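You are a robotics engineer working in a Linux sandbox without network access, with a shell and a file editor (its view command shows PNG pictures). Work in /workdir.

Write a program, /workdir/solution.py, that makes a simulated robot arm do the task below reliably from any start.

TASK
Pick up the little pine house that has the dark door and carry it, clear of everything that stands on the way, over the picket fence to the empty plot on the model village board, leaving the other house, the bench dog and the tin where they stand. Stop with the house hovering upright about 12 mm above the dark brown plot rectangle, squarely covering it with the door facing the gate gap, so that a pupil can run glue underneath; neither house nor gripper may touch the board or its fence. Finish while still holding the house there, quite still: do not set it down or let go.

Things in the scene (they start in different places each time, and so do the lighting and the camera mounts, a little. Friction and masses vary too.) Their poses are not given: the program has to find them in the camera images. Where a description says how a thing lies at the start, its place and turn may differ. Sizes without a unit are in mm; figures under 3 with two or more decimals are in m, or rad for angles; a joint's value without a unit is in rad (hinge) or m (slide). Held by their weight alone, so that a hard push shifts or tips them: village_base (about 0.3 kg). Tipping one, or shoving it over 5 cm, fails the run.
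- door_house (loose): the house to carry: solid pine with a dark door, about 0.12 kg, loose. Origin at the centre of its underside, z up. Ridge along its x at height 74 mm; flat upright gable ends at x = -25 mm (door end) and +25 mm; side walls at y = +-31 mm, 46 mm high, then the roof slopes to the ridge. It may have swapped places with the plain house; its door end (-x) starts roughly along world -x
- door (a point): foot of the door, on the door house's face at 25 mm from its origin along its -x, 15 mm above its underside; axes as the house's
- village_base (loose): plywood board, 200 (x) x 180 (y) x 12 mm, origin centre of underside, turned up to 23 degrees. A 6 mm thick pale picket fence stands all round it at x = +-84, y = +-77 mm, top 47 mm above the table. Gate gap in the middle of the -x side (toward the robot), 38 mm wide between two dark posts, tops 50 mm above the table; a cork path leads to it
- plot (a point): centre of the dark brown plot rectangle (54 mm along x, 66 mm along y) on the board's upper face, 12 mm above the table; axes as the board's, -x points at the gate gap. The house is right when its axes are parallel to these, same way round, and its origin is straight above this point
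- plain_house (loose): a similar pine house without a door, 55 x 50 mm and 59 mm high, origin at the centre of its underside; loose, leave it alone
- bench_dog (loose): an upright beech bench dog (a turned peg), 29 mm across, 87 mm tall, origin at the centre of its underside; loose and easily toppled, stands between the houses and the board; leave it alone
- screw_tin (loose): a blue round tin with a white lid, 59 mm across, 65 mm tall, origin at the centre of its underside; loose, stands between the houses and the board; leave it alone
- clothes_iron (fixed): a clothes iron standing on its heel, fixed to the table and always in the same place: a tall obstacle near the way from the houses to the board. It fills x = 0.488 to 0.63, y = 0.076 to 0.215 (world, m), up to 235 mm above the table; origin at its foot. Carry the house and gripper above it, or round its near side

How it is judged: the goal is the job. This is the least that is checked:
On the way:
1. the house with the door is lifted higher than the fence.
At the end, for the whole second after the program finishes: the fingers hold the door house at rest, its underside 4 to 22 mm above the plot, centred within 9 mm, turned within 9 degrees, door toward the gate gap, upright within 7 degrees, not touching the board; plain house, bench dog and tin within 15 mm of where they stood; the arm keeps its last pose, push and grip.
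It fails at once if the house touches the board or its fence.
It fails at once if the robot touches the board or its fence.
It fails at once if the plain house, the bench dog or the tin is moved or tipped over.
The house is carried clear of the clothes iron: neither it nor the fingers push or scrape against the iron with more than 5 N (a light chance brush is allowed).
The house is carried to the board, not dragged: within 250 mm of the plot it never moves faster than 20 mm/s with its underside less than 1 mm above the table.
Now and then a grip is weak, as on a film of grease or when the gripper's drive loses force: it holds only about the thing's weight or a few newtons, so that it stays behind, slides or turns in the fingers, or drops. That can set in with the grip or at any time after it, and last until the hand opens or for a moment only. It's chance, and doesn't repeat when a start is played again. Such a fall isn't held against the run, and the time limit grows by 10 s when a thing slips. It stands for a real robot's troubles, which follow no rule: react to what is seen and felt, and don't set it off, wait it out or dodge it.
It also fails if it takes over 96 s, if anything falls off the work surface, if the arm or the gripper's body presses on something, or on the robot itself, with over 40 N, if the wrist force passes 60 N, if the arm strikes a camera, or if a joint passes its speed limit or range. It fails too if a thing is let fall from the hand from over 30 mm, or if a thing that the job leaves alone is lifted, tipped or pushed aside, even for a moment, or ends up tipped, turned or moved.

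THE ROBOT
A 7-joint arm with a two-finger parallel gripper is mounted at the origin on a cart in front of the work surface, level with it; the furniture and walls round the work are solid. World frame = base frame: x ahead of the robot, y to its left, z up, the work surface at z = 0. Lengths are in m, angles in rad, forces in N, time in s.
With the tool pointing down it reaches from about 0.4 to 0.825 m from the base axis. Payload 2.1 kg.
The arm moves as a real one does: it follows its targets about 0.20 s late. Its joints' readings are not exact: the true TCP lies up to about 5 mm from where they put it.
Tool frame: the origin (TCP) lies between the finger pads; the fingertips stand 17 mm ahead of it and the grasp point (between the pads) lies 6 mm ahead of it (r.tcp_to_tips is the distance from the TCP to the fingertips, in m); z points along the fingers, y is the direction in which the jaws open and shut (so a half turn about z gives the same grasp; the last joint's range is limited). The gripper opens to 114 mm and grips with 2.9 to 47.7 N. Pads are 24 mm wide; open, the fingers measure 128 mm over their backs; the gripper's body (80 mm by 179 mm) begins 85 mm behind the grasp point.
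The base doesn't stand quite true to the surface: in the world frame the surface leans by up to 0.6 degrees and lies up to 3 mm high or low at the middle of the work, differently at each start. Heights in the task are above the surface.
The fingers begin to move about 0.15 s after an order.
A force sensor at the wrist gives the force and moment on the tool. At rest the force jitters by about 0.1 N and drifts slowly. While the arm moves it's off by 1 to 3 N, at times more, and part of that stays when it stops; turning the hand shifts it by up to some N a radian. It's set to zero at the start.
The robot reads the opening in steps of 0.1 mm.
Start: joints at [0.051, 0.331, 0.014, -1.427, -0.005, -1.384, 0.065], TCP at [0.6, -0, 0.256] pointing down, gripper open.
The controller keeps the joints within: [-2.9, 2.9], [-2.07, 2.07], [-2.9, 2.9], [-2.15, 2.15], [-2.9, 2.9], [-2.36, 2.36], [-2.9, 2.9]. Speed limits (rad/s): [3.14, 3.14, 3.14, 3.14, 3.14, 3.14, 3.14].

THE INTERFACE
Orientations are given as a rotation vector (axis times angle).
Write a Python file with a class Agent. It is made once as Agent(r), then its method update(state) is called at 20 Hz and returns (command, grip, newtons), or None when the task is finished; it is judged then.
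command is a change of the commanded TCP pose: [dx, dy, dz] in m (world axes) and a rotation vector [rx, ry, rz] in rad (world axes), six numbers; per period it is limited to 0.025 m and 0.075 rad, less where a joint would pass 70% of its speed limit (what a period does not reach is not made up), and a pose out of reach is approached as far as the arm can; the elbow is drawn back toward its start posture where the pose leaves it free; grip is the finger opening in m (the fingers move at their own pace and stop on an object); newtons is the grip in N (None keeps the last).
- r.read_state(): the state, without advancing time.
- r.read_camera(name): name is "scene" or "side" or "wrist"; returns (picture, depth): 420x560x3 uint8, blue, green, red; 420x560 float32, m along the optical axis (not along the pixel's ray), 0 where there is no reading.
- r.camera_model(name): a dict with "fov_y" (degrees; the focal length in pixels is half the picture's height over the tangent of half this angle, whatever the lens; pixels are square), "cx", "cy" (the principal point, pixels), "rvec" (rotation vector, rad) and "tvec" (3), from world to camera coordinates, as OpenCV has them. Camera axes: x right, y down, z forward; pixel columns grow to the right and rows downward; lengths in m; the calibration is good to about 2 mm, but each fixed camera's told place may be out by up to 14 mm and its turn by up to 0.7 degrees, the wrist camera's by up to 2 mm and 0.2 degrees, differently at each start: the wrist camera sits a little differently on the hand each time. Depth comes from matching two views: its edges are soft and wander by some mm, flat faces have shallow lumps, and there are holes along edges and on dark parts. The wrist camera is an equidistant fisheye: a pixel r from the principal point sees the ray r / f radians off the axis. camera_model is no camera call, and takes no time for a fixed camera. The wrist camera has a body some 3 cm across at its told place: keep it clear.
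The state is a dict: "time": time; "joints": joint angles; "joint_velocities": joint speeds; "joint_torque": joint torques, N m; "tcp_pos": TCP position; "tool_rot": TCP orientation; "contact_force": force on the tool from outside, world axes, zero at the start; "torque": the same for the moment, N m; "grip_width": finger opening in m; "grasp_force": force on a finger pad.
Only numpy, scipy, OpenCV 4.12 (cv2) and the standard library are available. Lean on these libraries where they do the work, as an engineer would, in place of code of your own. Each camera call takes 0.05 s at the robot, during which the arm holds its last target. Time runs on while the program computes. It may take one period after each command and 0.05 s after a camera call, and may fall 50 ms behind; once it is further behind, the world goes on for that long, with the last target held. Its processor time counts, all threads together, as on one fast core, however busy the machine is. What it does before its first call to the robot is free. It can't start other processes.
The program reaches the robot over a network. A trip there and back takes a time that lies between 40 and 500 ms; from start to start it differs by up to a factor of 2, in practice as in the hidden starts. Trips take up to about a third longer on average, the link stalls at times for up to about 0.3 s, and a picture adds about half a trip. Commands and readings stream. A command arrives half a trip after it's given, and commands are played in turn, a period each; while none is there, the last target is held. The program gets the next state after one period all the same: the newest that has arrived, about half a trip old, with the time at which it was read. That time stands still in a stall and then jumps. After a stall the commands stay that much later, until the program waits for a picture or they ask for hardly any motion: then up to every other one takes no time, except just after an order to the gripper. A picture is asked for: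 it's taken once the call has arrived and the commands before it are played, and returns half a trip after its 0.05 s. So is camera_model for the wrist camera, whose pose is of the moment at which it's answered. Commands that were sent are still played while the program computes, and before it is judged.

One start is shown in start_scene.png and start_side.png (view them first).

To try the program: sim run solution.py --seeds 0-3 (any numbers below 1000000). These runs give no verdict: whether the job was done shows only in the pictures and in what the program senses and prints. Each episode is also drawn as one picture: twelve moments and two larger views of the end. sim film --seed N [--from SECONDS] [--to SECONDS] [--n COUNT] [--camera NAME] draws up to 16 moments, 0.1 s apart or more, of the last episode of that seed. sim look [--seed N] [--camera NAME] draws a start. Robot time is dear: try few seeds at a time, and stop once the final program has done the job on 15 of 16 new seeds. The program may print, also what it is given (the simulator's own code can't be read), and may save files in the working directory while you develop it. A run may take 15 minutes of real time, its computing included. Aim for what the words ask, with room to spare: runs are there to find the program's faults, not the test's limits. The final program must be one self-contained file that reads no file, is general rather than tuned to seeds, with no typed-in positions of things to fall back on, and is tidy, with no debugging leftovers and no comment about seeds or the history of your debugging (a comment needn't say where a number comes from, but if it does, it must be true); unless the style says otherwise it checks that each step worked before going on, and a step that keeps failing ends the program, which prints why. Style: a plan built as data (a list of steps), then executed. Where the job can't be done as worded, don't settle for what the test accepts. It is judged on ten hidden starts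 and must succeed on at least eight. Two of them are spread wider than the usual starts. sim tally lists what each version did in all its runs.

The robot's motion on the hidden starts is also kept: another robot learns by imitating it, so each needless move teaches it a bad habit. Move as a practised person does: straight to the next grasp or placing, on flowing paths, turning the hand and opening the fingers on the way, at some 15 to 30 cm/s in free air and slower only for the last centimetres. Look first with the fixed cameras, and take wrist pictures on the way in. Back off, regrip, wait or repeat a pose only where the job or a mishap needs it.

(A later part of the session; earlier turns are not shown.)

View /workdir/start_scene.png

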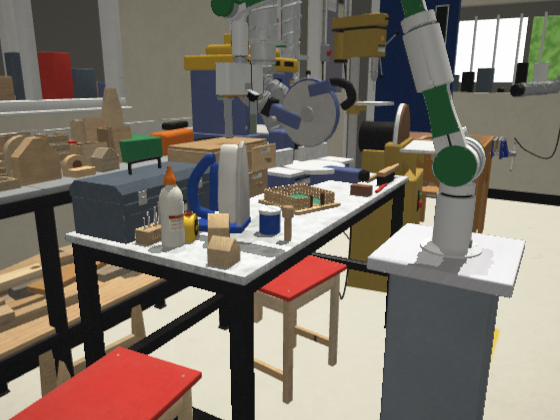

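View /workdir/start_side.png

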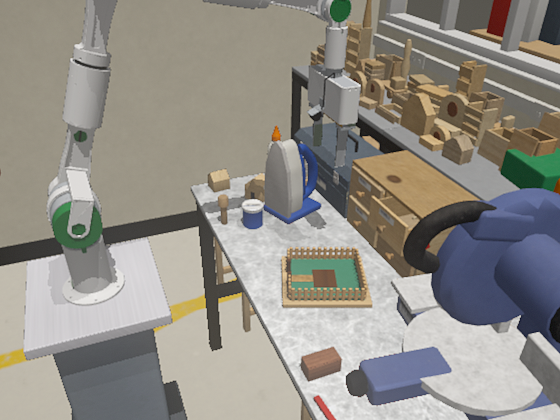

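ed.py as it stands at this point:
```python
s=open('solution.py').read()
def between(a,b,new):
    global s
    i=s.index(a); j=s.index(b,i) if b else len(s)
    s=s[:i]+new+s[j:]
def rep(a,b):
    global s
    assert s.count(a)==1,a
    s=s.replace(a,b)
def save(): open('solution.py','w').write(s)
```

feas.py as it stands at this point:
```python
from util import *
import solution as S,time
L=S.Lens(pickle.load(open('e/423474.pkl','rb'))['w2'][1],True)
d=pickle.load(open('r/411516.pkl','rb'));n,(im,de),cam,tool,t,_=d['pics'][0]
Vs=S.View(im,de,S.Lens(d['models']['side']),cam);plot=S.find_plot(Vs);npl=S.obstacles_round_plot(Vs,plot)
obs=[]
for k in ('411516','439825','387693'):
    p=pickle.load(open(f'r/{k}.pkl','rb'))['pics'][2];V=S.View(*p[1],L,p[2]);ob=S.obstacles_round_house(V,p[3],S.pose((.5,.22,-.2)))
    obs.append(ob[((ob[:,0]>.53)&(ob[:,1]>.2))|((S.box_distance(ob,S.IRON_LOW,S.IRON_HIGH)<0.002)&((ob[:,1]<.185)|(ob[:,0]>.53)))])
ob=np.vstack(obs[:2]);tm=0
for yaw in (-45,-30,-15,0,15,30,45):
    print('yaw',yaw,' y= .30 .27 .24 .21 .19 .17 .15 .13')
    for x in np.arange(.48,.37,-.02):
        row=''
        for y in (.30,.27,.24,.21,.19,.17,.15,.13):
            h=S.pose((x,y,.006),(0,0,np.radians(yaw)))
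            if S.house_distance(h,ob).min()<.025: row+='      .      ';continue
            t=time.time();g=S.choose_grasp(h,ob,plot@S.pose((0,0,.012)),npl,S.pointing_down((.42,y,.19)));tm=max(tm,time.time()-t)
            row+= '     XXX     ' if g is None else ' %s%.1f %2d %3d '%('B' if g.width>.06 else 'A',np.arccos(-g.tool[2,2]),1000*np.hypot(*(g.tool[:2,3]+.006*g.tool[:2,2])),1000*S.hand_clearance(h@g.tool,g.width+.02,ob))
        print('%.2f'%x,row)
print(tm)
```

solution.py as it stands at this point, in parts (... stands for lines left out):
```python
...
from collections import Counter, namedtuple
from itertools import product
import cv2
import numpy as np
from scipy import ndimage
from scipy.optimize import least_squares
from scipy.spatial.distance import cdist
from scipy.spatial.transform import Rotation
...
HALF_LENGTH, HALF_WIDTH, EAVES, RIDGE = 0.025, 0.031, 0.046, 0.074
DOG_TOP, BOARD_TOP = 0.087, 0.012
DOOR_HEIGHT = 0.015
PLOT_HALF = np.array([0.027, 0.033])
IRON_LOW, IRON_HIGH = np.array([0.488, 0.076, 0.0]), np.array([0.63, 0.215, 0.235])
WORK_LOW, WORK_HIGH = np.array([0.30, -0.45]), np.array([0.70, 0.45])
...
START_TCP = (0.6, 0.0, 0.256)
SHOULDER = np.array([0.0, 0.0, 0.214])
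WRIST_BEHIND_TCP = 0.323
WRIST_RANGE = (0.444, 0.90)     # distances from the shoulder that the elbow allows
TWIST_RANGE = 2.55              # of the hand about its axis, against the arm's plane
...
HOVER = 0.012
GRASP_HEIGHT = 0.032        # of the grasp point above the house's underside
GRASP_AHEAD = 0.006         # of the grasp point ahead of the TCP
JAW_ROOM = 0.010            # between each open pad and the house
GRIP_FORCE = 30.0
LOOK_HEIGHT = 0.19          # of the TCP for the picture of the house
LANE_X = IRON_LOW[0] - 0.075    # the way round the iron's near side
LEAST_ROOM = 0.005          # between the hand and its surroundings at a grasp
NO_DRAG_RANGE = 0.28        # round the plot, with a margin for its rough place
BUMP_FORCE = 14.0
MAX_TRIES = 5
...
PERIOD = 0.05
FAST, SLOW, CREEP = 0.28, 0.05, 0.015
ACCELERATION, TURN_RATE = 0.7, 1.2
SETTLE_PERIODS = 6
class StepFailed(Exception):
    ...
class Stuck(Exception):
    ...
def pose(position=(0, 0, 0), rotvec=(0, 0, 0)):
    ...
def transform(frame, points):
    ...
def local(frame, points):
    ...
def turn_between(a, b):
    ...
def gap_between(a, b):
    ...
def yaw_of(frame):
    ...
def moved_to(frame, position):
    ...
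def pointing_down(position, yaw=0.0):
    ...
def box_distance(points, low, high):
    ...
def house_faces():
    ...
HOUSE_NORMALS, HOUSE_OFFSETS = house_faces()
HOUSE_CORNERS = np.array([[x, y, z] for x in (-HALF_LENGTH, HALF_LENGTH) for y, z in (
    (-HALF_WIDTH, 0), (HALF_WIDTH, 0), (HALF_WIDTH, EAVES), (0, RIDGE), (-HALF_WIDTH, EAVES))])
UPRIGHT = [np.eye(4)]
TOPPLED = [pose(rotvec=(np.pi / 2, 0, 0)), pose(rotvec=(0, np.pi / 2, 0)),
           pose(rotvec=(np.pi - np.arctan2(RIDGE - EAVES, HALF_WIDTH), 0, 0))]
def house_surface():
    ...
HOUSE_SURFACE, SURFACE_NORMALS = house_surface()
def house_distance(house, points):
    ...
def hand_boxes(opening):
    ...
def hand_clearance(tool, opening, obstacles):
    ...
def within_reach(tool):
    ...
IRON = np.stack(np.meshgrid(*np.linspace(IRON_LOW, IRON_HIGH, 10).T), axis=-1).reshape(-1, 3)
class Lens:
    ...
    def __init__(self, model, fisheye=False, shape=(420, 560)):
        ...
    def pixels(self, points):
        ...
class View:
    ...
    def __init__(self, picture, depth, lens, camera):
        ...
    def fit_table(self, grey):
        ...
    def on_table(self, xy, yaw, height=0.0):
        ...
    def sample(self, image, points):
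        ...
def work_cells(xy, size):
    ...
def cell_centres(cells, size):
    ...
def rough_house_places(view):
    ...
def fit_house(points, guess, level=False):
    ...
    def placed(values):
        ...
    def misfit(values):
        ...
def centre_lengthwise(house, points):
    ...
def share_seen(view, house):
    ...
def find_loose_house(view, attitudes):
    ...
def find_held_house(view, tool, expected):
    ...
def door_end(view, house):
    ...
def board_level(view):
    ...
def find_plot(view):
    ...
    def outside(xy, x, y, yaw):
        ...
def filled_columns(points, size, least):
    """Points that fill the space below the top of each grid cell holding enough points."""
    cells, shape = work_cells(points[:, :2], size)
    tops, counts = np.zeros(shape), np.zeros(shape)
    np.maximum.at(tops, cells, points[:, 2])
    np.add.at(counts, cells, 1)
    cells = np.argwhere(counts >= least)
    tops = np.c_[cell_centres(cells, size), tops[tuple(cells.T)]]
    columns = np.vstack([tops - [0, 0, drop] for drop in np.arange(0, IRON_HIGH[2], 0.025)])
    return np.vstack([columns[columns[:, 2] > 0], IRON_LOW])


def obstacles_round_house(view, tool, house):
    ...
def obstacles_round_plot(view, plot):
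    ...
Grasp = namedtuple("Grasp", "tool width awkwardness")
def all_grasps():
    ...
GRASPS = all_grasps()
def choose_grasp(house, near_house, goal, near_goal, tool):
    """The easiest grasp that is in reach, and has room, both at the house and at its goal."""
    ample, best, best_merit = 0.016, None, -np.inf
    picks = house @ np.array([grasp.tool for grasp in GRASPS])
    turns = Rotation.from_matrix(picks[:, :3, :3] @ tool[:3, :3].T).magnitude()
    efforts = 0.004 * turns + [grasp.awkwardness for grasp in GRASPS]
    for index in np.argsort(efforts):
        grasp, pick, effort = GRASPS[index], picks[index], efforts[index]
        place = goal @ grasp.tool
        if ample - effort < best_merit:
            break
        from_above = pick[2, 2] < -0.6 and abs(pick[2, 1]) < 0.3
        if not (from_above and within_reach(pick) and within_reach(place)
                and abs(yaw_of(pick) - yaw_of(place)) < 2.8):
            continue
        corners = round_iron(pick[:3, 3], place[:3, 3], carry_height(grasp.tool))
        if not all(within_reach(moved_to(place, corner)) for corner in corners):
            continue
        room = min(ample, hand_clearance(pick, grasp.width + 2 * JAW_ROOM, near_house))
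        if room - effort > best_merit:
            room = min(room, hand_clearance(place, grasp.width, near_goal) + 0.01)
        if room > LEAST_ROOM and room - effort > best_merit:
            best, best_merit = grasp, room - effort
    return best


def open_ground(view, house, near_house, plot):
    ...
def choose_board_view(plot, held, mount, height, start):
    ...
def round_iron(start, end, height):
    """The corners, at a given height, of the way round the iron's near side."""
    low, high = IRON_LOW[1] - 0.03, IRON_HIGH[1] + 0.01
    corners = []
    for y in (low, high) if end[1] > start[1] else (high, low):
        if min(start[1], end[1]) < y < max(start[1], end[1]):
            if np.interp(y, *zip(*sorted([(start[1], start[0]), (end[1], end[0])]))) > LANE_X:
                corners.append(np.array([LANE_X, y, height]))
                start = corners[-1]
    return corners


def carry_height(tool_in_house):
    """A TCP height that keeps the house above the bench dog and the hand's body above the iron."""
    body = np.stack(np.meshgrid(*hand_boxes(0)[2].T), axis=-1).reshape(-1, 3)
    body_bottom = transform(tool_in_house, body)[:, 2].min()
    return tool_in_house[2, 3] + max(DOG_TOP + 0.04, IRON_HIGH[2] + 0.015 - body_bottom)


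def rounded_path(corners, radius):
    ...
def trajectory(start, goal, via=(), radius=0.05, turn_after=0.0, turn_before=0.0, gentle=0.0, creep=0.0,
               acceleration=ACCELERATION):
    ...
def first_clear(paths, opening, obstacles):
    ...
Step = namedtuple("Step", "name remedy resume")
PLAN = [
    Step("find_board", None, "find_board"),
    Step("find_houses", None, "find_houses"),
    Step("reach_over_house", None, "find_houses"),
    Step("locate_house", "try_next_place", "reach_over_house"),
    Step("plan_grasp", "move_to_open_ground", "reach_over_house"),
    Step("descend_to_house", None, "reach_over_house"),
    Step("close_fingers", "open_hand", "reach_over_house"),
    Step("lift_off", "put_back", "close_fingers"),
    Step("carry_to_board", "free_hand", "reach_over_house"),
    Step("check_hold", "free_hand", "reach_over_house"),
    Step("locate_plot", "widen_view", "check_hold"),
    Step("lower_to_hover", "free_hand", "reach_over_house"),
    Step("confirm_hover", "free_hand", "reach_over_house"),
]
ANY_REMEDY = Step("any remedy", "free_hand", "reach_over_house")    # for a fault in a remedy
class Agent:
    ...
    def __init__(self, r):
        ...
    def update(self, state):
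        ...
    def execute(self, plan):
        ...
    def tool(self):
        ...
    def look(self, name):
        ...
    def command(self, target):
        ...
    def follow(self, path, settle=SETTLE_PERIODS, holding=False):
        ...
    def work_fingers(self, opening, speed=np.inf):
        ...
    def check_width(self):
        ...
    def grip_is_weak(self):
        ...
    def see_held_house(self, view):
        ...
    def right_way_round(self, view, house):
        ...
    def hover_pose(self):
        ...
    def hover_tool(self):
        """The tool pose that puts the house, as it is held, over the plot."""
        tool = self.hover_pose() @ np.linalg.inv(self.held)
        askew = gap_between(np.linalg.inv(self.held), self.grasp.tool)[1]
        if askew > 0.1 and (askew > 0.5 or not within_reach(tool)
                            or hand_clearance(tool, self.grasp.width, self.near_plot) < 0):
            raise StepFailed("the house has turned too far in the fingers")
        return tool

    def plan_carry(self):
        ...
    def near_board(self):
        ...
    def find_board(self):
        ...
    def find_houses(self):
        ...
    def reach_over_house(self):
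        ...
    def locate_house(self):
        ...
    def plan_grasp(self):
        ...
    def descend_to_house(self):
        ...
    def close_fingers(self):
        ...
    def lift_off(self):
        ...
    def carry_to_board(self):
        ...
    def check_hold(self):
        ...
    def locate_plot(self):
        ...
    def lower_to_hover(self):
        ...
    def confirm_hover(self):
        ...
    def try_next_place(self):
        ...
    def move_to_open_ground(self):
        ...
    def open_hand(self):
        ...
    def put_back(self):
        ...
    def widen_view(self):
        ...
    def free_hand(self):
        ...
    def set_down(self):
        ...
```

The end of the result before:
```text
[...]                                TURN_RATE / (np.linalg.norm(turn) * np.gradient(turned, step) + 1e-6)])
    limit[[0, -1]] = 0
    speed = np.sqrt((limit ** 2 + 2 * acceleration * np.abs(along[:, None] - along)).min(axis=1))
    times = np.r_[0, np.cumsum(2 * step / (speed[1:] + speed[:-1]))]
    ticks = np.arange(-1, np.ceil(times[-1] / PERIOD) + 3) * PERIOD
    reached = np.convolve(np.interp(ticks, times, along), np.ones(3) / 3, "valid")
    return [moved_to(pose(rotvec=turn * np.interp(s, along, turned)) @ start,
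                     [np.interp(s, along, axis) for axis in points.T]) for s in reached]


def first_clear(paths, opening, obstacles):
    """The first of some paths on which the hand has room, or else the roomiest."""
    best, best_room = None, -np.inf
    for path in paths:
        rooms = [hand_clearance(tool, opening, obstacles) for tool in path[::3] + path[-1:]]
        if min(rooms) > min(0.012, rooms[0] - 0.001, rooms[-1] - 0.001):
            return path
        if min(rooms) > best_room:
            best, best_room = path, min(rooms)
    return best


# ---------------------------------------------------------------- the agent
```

```bash
cd /workdir; python3 - <<'E'
from ed import *
rep("hand_clearance(place, grasp.width, near_goal) + 0.01)","hand_clearance(place, grasp.width, near_goal))")
rep("IRON_LOW])\n","IRON_LOW])    # the iron's foot keeps it from being empty\n")
between('''    low, high = IRON_LOW[1] - 0.03''','def carry_height','''    low = max(IRON_LOW[1] - 0.03, min(start[1], end[1]) + 0.015)
    high = min(IRON_HIGH[1] + 0.01, max(start[1], end[1]) - 0.015)
    if low >= high:
        return []
    corners = []
    for y in (low, high) if end[1] > start[1] else (high, low):
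        if start[0] + (end[0] - start[0]) * (y - start[1]) / (end[1] - start[1]) > LANE_X:
            corners.append(np.array([LANE_X, y, height]))
            start = corners[-1]
    return corners


''')
rep('''        if askew > 0.1 and (askew > 0.5 or not within_reach(tool)
                            or hand_clearance(tool, self.grasp.width, self.near_plot) < 0):
            raise StepFailed("the house has turned too far in the fingers")
''','''        if askew > 0.5 or (askew > 0.1 and not within_reach(tool)):
            raise StepFailed("the house has turned too far in the fingers")
        if hand_clearance(tool, self.grasp.width, IRON) < 0.002:
            raise StepFailed("in this grasp the hand would meet the iron at the plot")
''')
save()
E
awk 'length>115' solution.py
cat > paths.py <<'E'
exec(open('feas.py').read().split('ob=np.vstack')[0])
ob=np.vstack(obs[:2]);iron=ob[S.box_distance(ob,S.IRON_LOW,S.IRON_HIGH)<.003]
box=np.stack(np.meshgrid(*np.linspace(S.IRON_LOW,S.IRON_HIGH,25).T),axis=-1).reshape(-1,3);box=box[S.box_distance(box,S.IRON_LOW,S.IRON_HIGH)>-1e-6]
for x in (.37,.423):
  print([int(1000*min(S.hand_clearance(T,.10,box) for T in S.trajectory(S.pointing_down(S.START_TCP),S.pointing_down((x,y,.19)),[np.array([S.LANE_X+.04,.076,.295])],.2))) for y in (.12,.16,.2,.3,.4)])
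class A(S.Agent):
    def __init__(s): pass
a=A();a.mount=d['mount'];res=[];none=0;n=0
for pl in (plot,S.pose((.53,-.04,.016),(0,0,.3)),S.pose((.5,-.25,.016),(0,0,-.4))):
 for yaw in (-40,-15,10,35):
  for x in (.39,.42,.45,.48):
   for y in (.33,.25,.22,.19,.16):
    h=S.pose((x,y,.006),(0,0,np.radians(yaw)))
    if S.house_distance(h,ob).min()<.025: continue
    n+=1;g=S.choose_grasp(h,ob,pl@S.pose((0,0,.012)),S.IRON,S.pointing_down((.42,y,.19)))
    if g is None: none+=1;continue
    a.held=np.linalg.inv(g.tool);a.target=h@g.tool;a.plot=pl;a.grasp=g;a.house=h;a.near_house=ob
    P=a.plan_carry();goal=pl@S.pose((0,0,.012))@g.tool;Q=S.trajectory(P[-1],goal,[goal[:3,3]+[0,0,.08]],turn_before=.04)
    res.append((min(S.house_distance(T@a.held,iron).min() for T in P[8::2]),min(S.hand_clearance(T,g.width,ob) for T in P[::2]),min(S.hand_clearance(T,g.width,box) for T in Q[::2]),np.mean([S.within_reach(T) for T in P+Q]),x,y,yaw,pl[1,3]))
R=np.array(res);np.set_printoptions(precision=3,suppress=True);print(n,none)
for c in range(4):print(R[np.argsort(R[:,c])[:3]])
E
python3 paths.py
```

```text
[11, 11, 11, 11, 11]
[11, 11, 11, 11, 11]
177 3
[[  0.02    0.009   0.045   1.      0.48    0.25  -40.     -0.115]
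 [  0.023   0.011   0.045   1.      0.45    0.22  -40.     -0.115]
 [  0.024   0.01    0.174   1.      0.48    0.25  -40.     -0.25 ]]
[[ 0.035  0.006  0.021  1.     0.48   0.25  35.    -0.04 ]
 [ 0.036  0.006  0.083  1.     0.48   0.25  35.    -0.115]
 [ 0.036  0.006  0.214  1.     0.48   0.25  35.    -0.25 ]]
[[  0.054   0.034   0.013   1.      0.39    0.33  -15.     -0.04 ]
 [  0.055   0.016   0.013   1.      0.39    0.22  -15.     -0.04 ]
 [  0.054   0.034   0.013   1.      0.42    0.33  -15.     -0.04 ]]
[[  0.038   0.022   0.079   1.      0.39    0.33  -40.     -0.115]
 [  0.041   0.019   0.079   1.      0.39    0.25  -40.     -0.115]
 [  0.041   0.019   0.079   1.      0.39    0.22  -40.     -0.115]]
```

```bash
cd /workdir; sim run solution.py --seeds 200-207 > f2.txt; sed 's/(forces smoothed.*limit)//' f2.txt | grep -v -e printed -e drawn
```

```text
seed 200: ran (13.82 s, 0.05 s of it while the program computed)
  peaks : {'wrist_N': 5.61, 'joint_speed': 0.23}
    The house hovers 11.1 mm above the plot, 0.3 mm off centre and 0.3 degrees off square.
seed 201: ran (13.1 s, 0.11 s of it while the program computed)
  peaks : {'wrist_N': 5.57, 'joint_speed': 0.28}
    The house hovers 10.9 mm above the plot, 0.4 mm off centre and 0.3 degrees off square.
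seed 202: ran (14.82 s, 0.11 s of it while the program computed)
  peaks : {'wrist_N': 5.25, 'joint_speed': 0.25}
    The house hovers 11.1 mm above the plot, 0.5 mm off centre and 0.3 degrees off square.
seed 203: ran (13.35 s, 0.06 s of it while the program computed)
  peaks : {'wrist_N': 4.66, 'joint_speed': 0.31}
    The house hovers 11.0 mm above the plot, 0.1 mm off centre and 0.2 degrees off square.
seed 204: ran (13.19 s, 0.06 s of it while the program computed)
  peaks : {'wrist_N': 5.68, 'joint_speed': 0.2}
    The house hovers 10.9 mm above the plot, 1.2 mm off centre and 0.3 degrees off square.
seed 205: ran (14.37 s, 0.05 s of it while the program computed)
  peaks : {'wrist_N': 6.23, 'joint_speed': 0.29}
    The house hovers 11.2 mm above the plot, 0.2 mm off centre and 0.4 degrees off square.
seed 206: ran (12.82 s, 0.05 s of it while the program computed)
  peaks : {'wrist_N': 3.78, 'joint_speed': 0.22}
    The house hovers 11.0 mm above the plot, 0.1 mm off centre and 0.3 degrees off square.
seed 207: ran (14.42 s, 0.05 s of it while the program computed)
  peaks : {'wrist_N': 5.07, 'joint_speed': 0.26}
    The house hovers 10.7 mm above the plot, 0.7 mm off centre and 0.4 degrees off square.
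8 run
```

```bash
cd /workdir; sim run solution.py --seeds 208-215 > f3.txt; sed 's/(forces smoothed.*limit)//' f3.txt | grep -v -e printed -e drawn
python3 - <<'E'
import cv2,re,numpy as np
fs=re.findall(r'picture: (\S+)',open('f2.txt').read()+open('f3.txt').read());o=[]
for f in fs:
    im=cv2.imread(f);a=im[90:160,80:190];b=im[540:610,980:1090]
    o.append(np.hstack([np.vstack([cv2.resize(x,(220,140),interpolation=cv2.INTER_CUBIC) for x in(a,b)]),cv2.resize(im[770:1030,150:420],(280,280)),cv2.resize(im[810:1020,790:1020],(306,280))]))
for n,k in(('a.png',0),('b.png',8)): cv2.imwrite(n,np.vstack([np.hstack(o[i:i+2]) for i in range(k,k+8,2)]))
E
sim tally
```

View /workdir/a.png

View /workdir/b.png

```text
seed 208: ran (17.04 s, 0.06 s of it while the program computed)
  peaks : {'wrist_N': 4.35, 'joint_speed': 0.38}
    7.4 s, lift_off: the grip is weak
    The house hovers 10.2 mm above the plot, 1.1 mm off centre and 0.5 degrees off square.
seed 209: ran (15.03 s, 0.07 s of it while the program computed)
  peaks : {'wrist_N': 5.56, 'joint_speed': 0.21}
    The house hovers 11.6 mm above the plot, 0.3 mm off centre and 0.3 degrees off square.
seed 210: ran (14.18 s, 0.07 s of it while the program computed)
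  peaks : {'wrist_N': 4.0, 'joint_speed': 0.2}
    The house hovers 11.4 mm above the plot, 0.5 mm off centre and 0.5 degrees off square.
seed 211: ran (14.22 s, 0.06 s of it while the program computed)
  peaks : {'wrist_N': 5.44, 'joint_speed': 0.34}
    The house hovers 11.1 mm above the plot, 0.8 mm off centre and 0.1 degrees off square.
seed 212: ran (15.09 s, 0.05 s of it while the program computed)
  peaks : {'wrist_N': 5.27, 'joint_speed': 0.25}
    The house hovers 11.1 mm above the plot, 0.3 mm off centre and 0.2 degrees off square.
seed 213: ran (14.77 s, 0.05 s of it while the program computed)
  peaks : {'wrist_N': 5.56, 'joint_speed': 0.35}
    The house hovers 11.0 mm above the plot, 0.5 mm off centre and 0.3 degrees off square.
seed 214: ran (15.12 s, 0.05 s of it while the program computed)
  peaks : {'wrist_N': 4.3, 'joint_speed': 0.62}
    The house hovers 11.0 mm above the plot, 0.2 mm off centre and 0.1 degrees off square.
seed 215: ran (13.8 s, 0.05 s of it while the program computed)
  peaks : {'wrist_N': 5.35, 'joint_speed': 0.39}
    The house hovers 11.0 mm above the plot, 0.1 mm off centre and 0.2 degrees off square.
8 run
versions 1-4: 24 runs
version 5, inj.py: 1 runs, on seeds 12; peak wrist force 6 N, highest fall 0 mm, largest shift of a thing to be left alone 0 mm
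version 6, inj.py: 1 runs, on seeds 15; peak wrist force 6 N, highest fall 47 mm, largest shift of a thing to be left alone 0 mm
version 7, inj.py: 2 runs, on seeds 16-17; peak wrist force 5 N, highest fall 87 mm, largest shift of a thing to be left alone 0 mm
version 8, inj.py: 1 runs, on seeds 13; peak wrist force 6 N, highest fall 96 mm, largest shift of a thing to be left alone 144 mm
version 9, dbg.py: 12 runs, on seeds 17-28; peak wrist force 6 N, highest fall 0 mm, largest shift of a thing to be left alone 0 mm
version 10, inj.py: 1 runs, on seeds 18; peak wrist force 5 N, highest fall 0 mm, largest shift of a thing to be left alone 0 mm
version 11, inj2.py: 1 runs, on seeds 27; peak wrist force 2 N, highest fall 0 mm, largest shift of a thing to be left alone 0 mm
version 12, inj3.py: 1 runs, on seeds 24; peak wrist force 5 N, highest fall 0 mm, largest shift of a thing to be left alone 0 mm
version 13, solution.py: 8 runs, on seeds 100-107; peak wrist force 5 N, highest fall 0 mm, largest shift of a thing to be left alone 0 mm
version 14, dbg.py: 1 runs, on seeds 104; peak wrist force 2 N, highest fall 0 mm, largest shift of a thing to be left alone 0 mm
version 15, dbg.py: 1 runs, on seeds 104; peak wrist force 8 N, highest fall 0 mm, largest shift of a thing to be left alone 0 mm
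version 16, solution.py as it stands: 16 runs, on seeds 200-215; peak wrist force 6 N, highest fall 0 mm, largest shift of a thing to be left alone 0 mm
```

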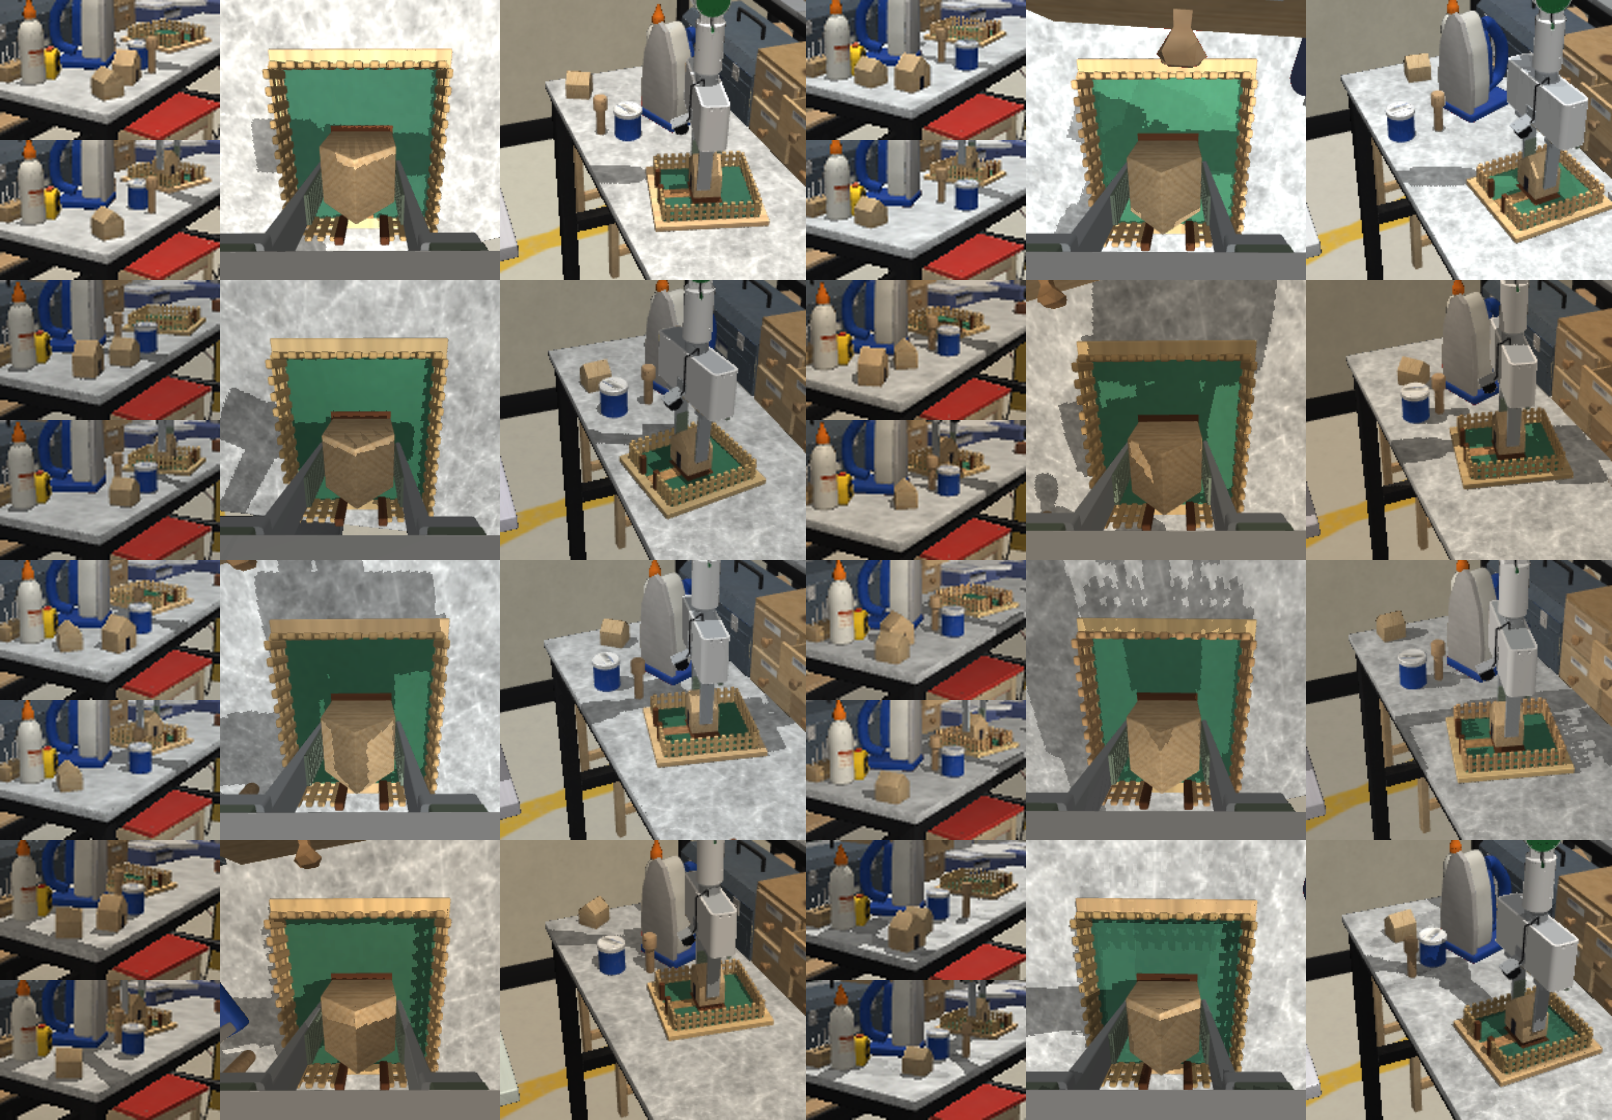

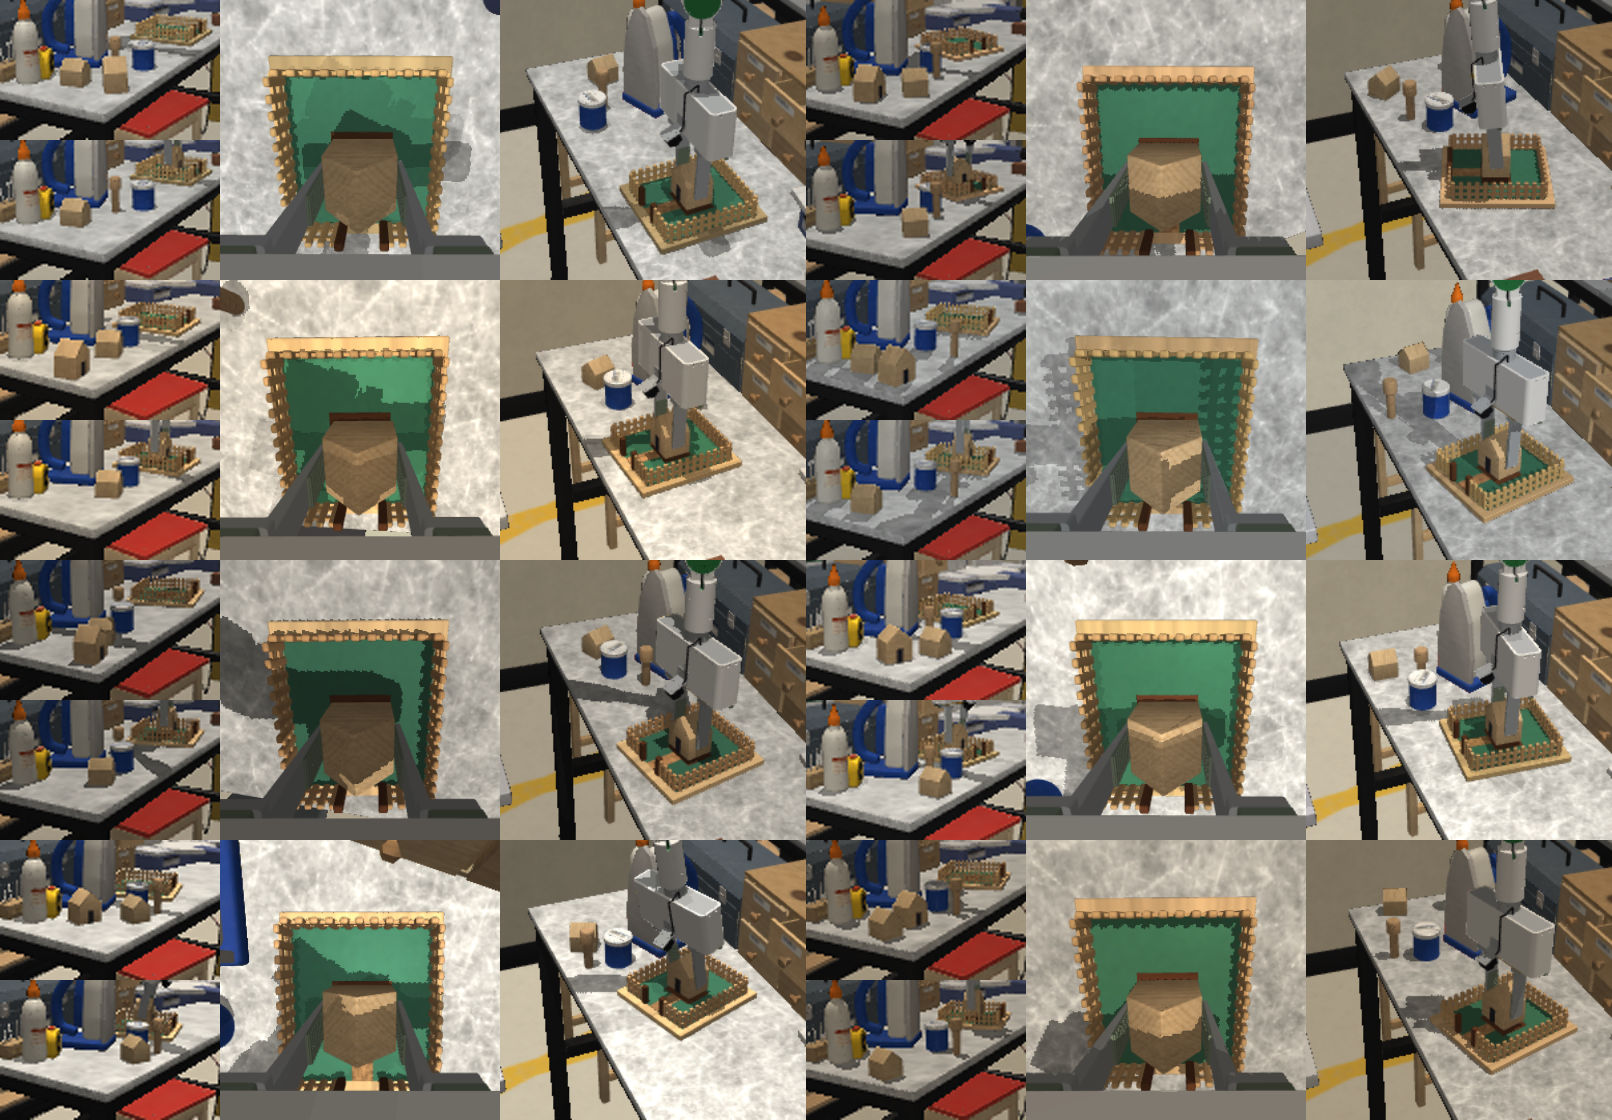

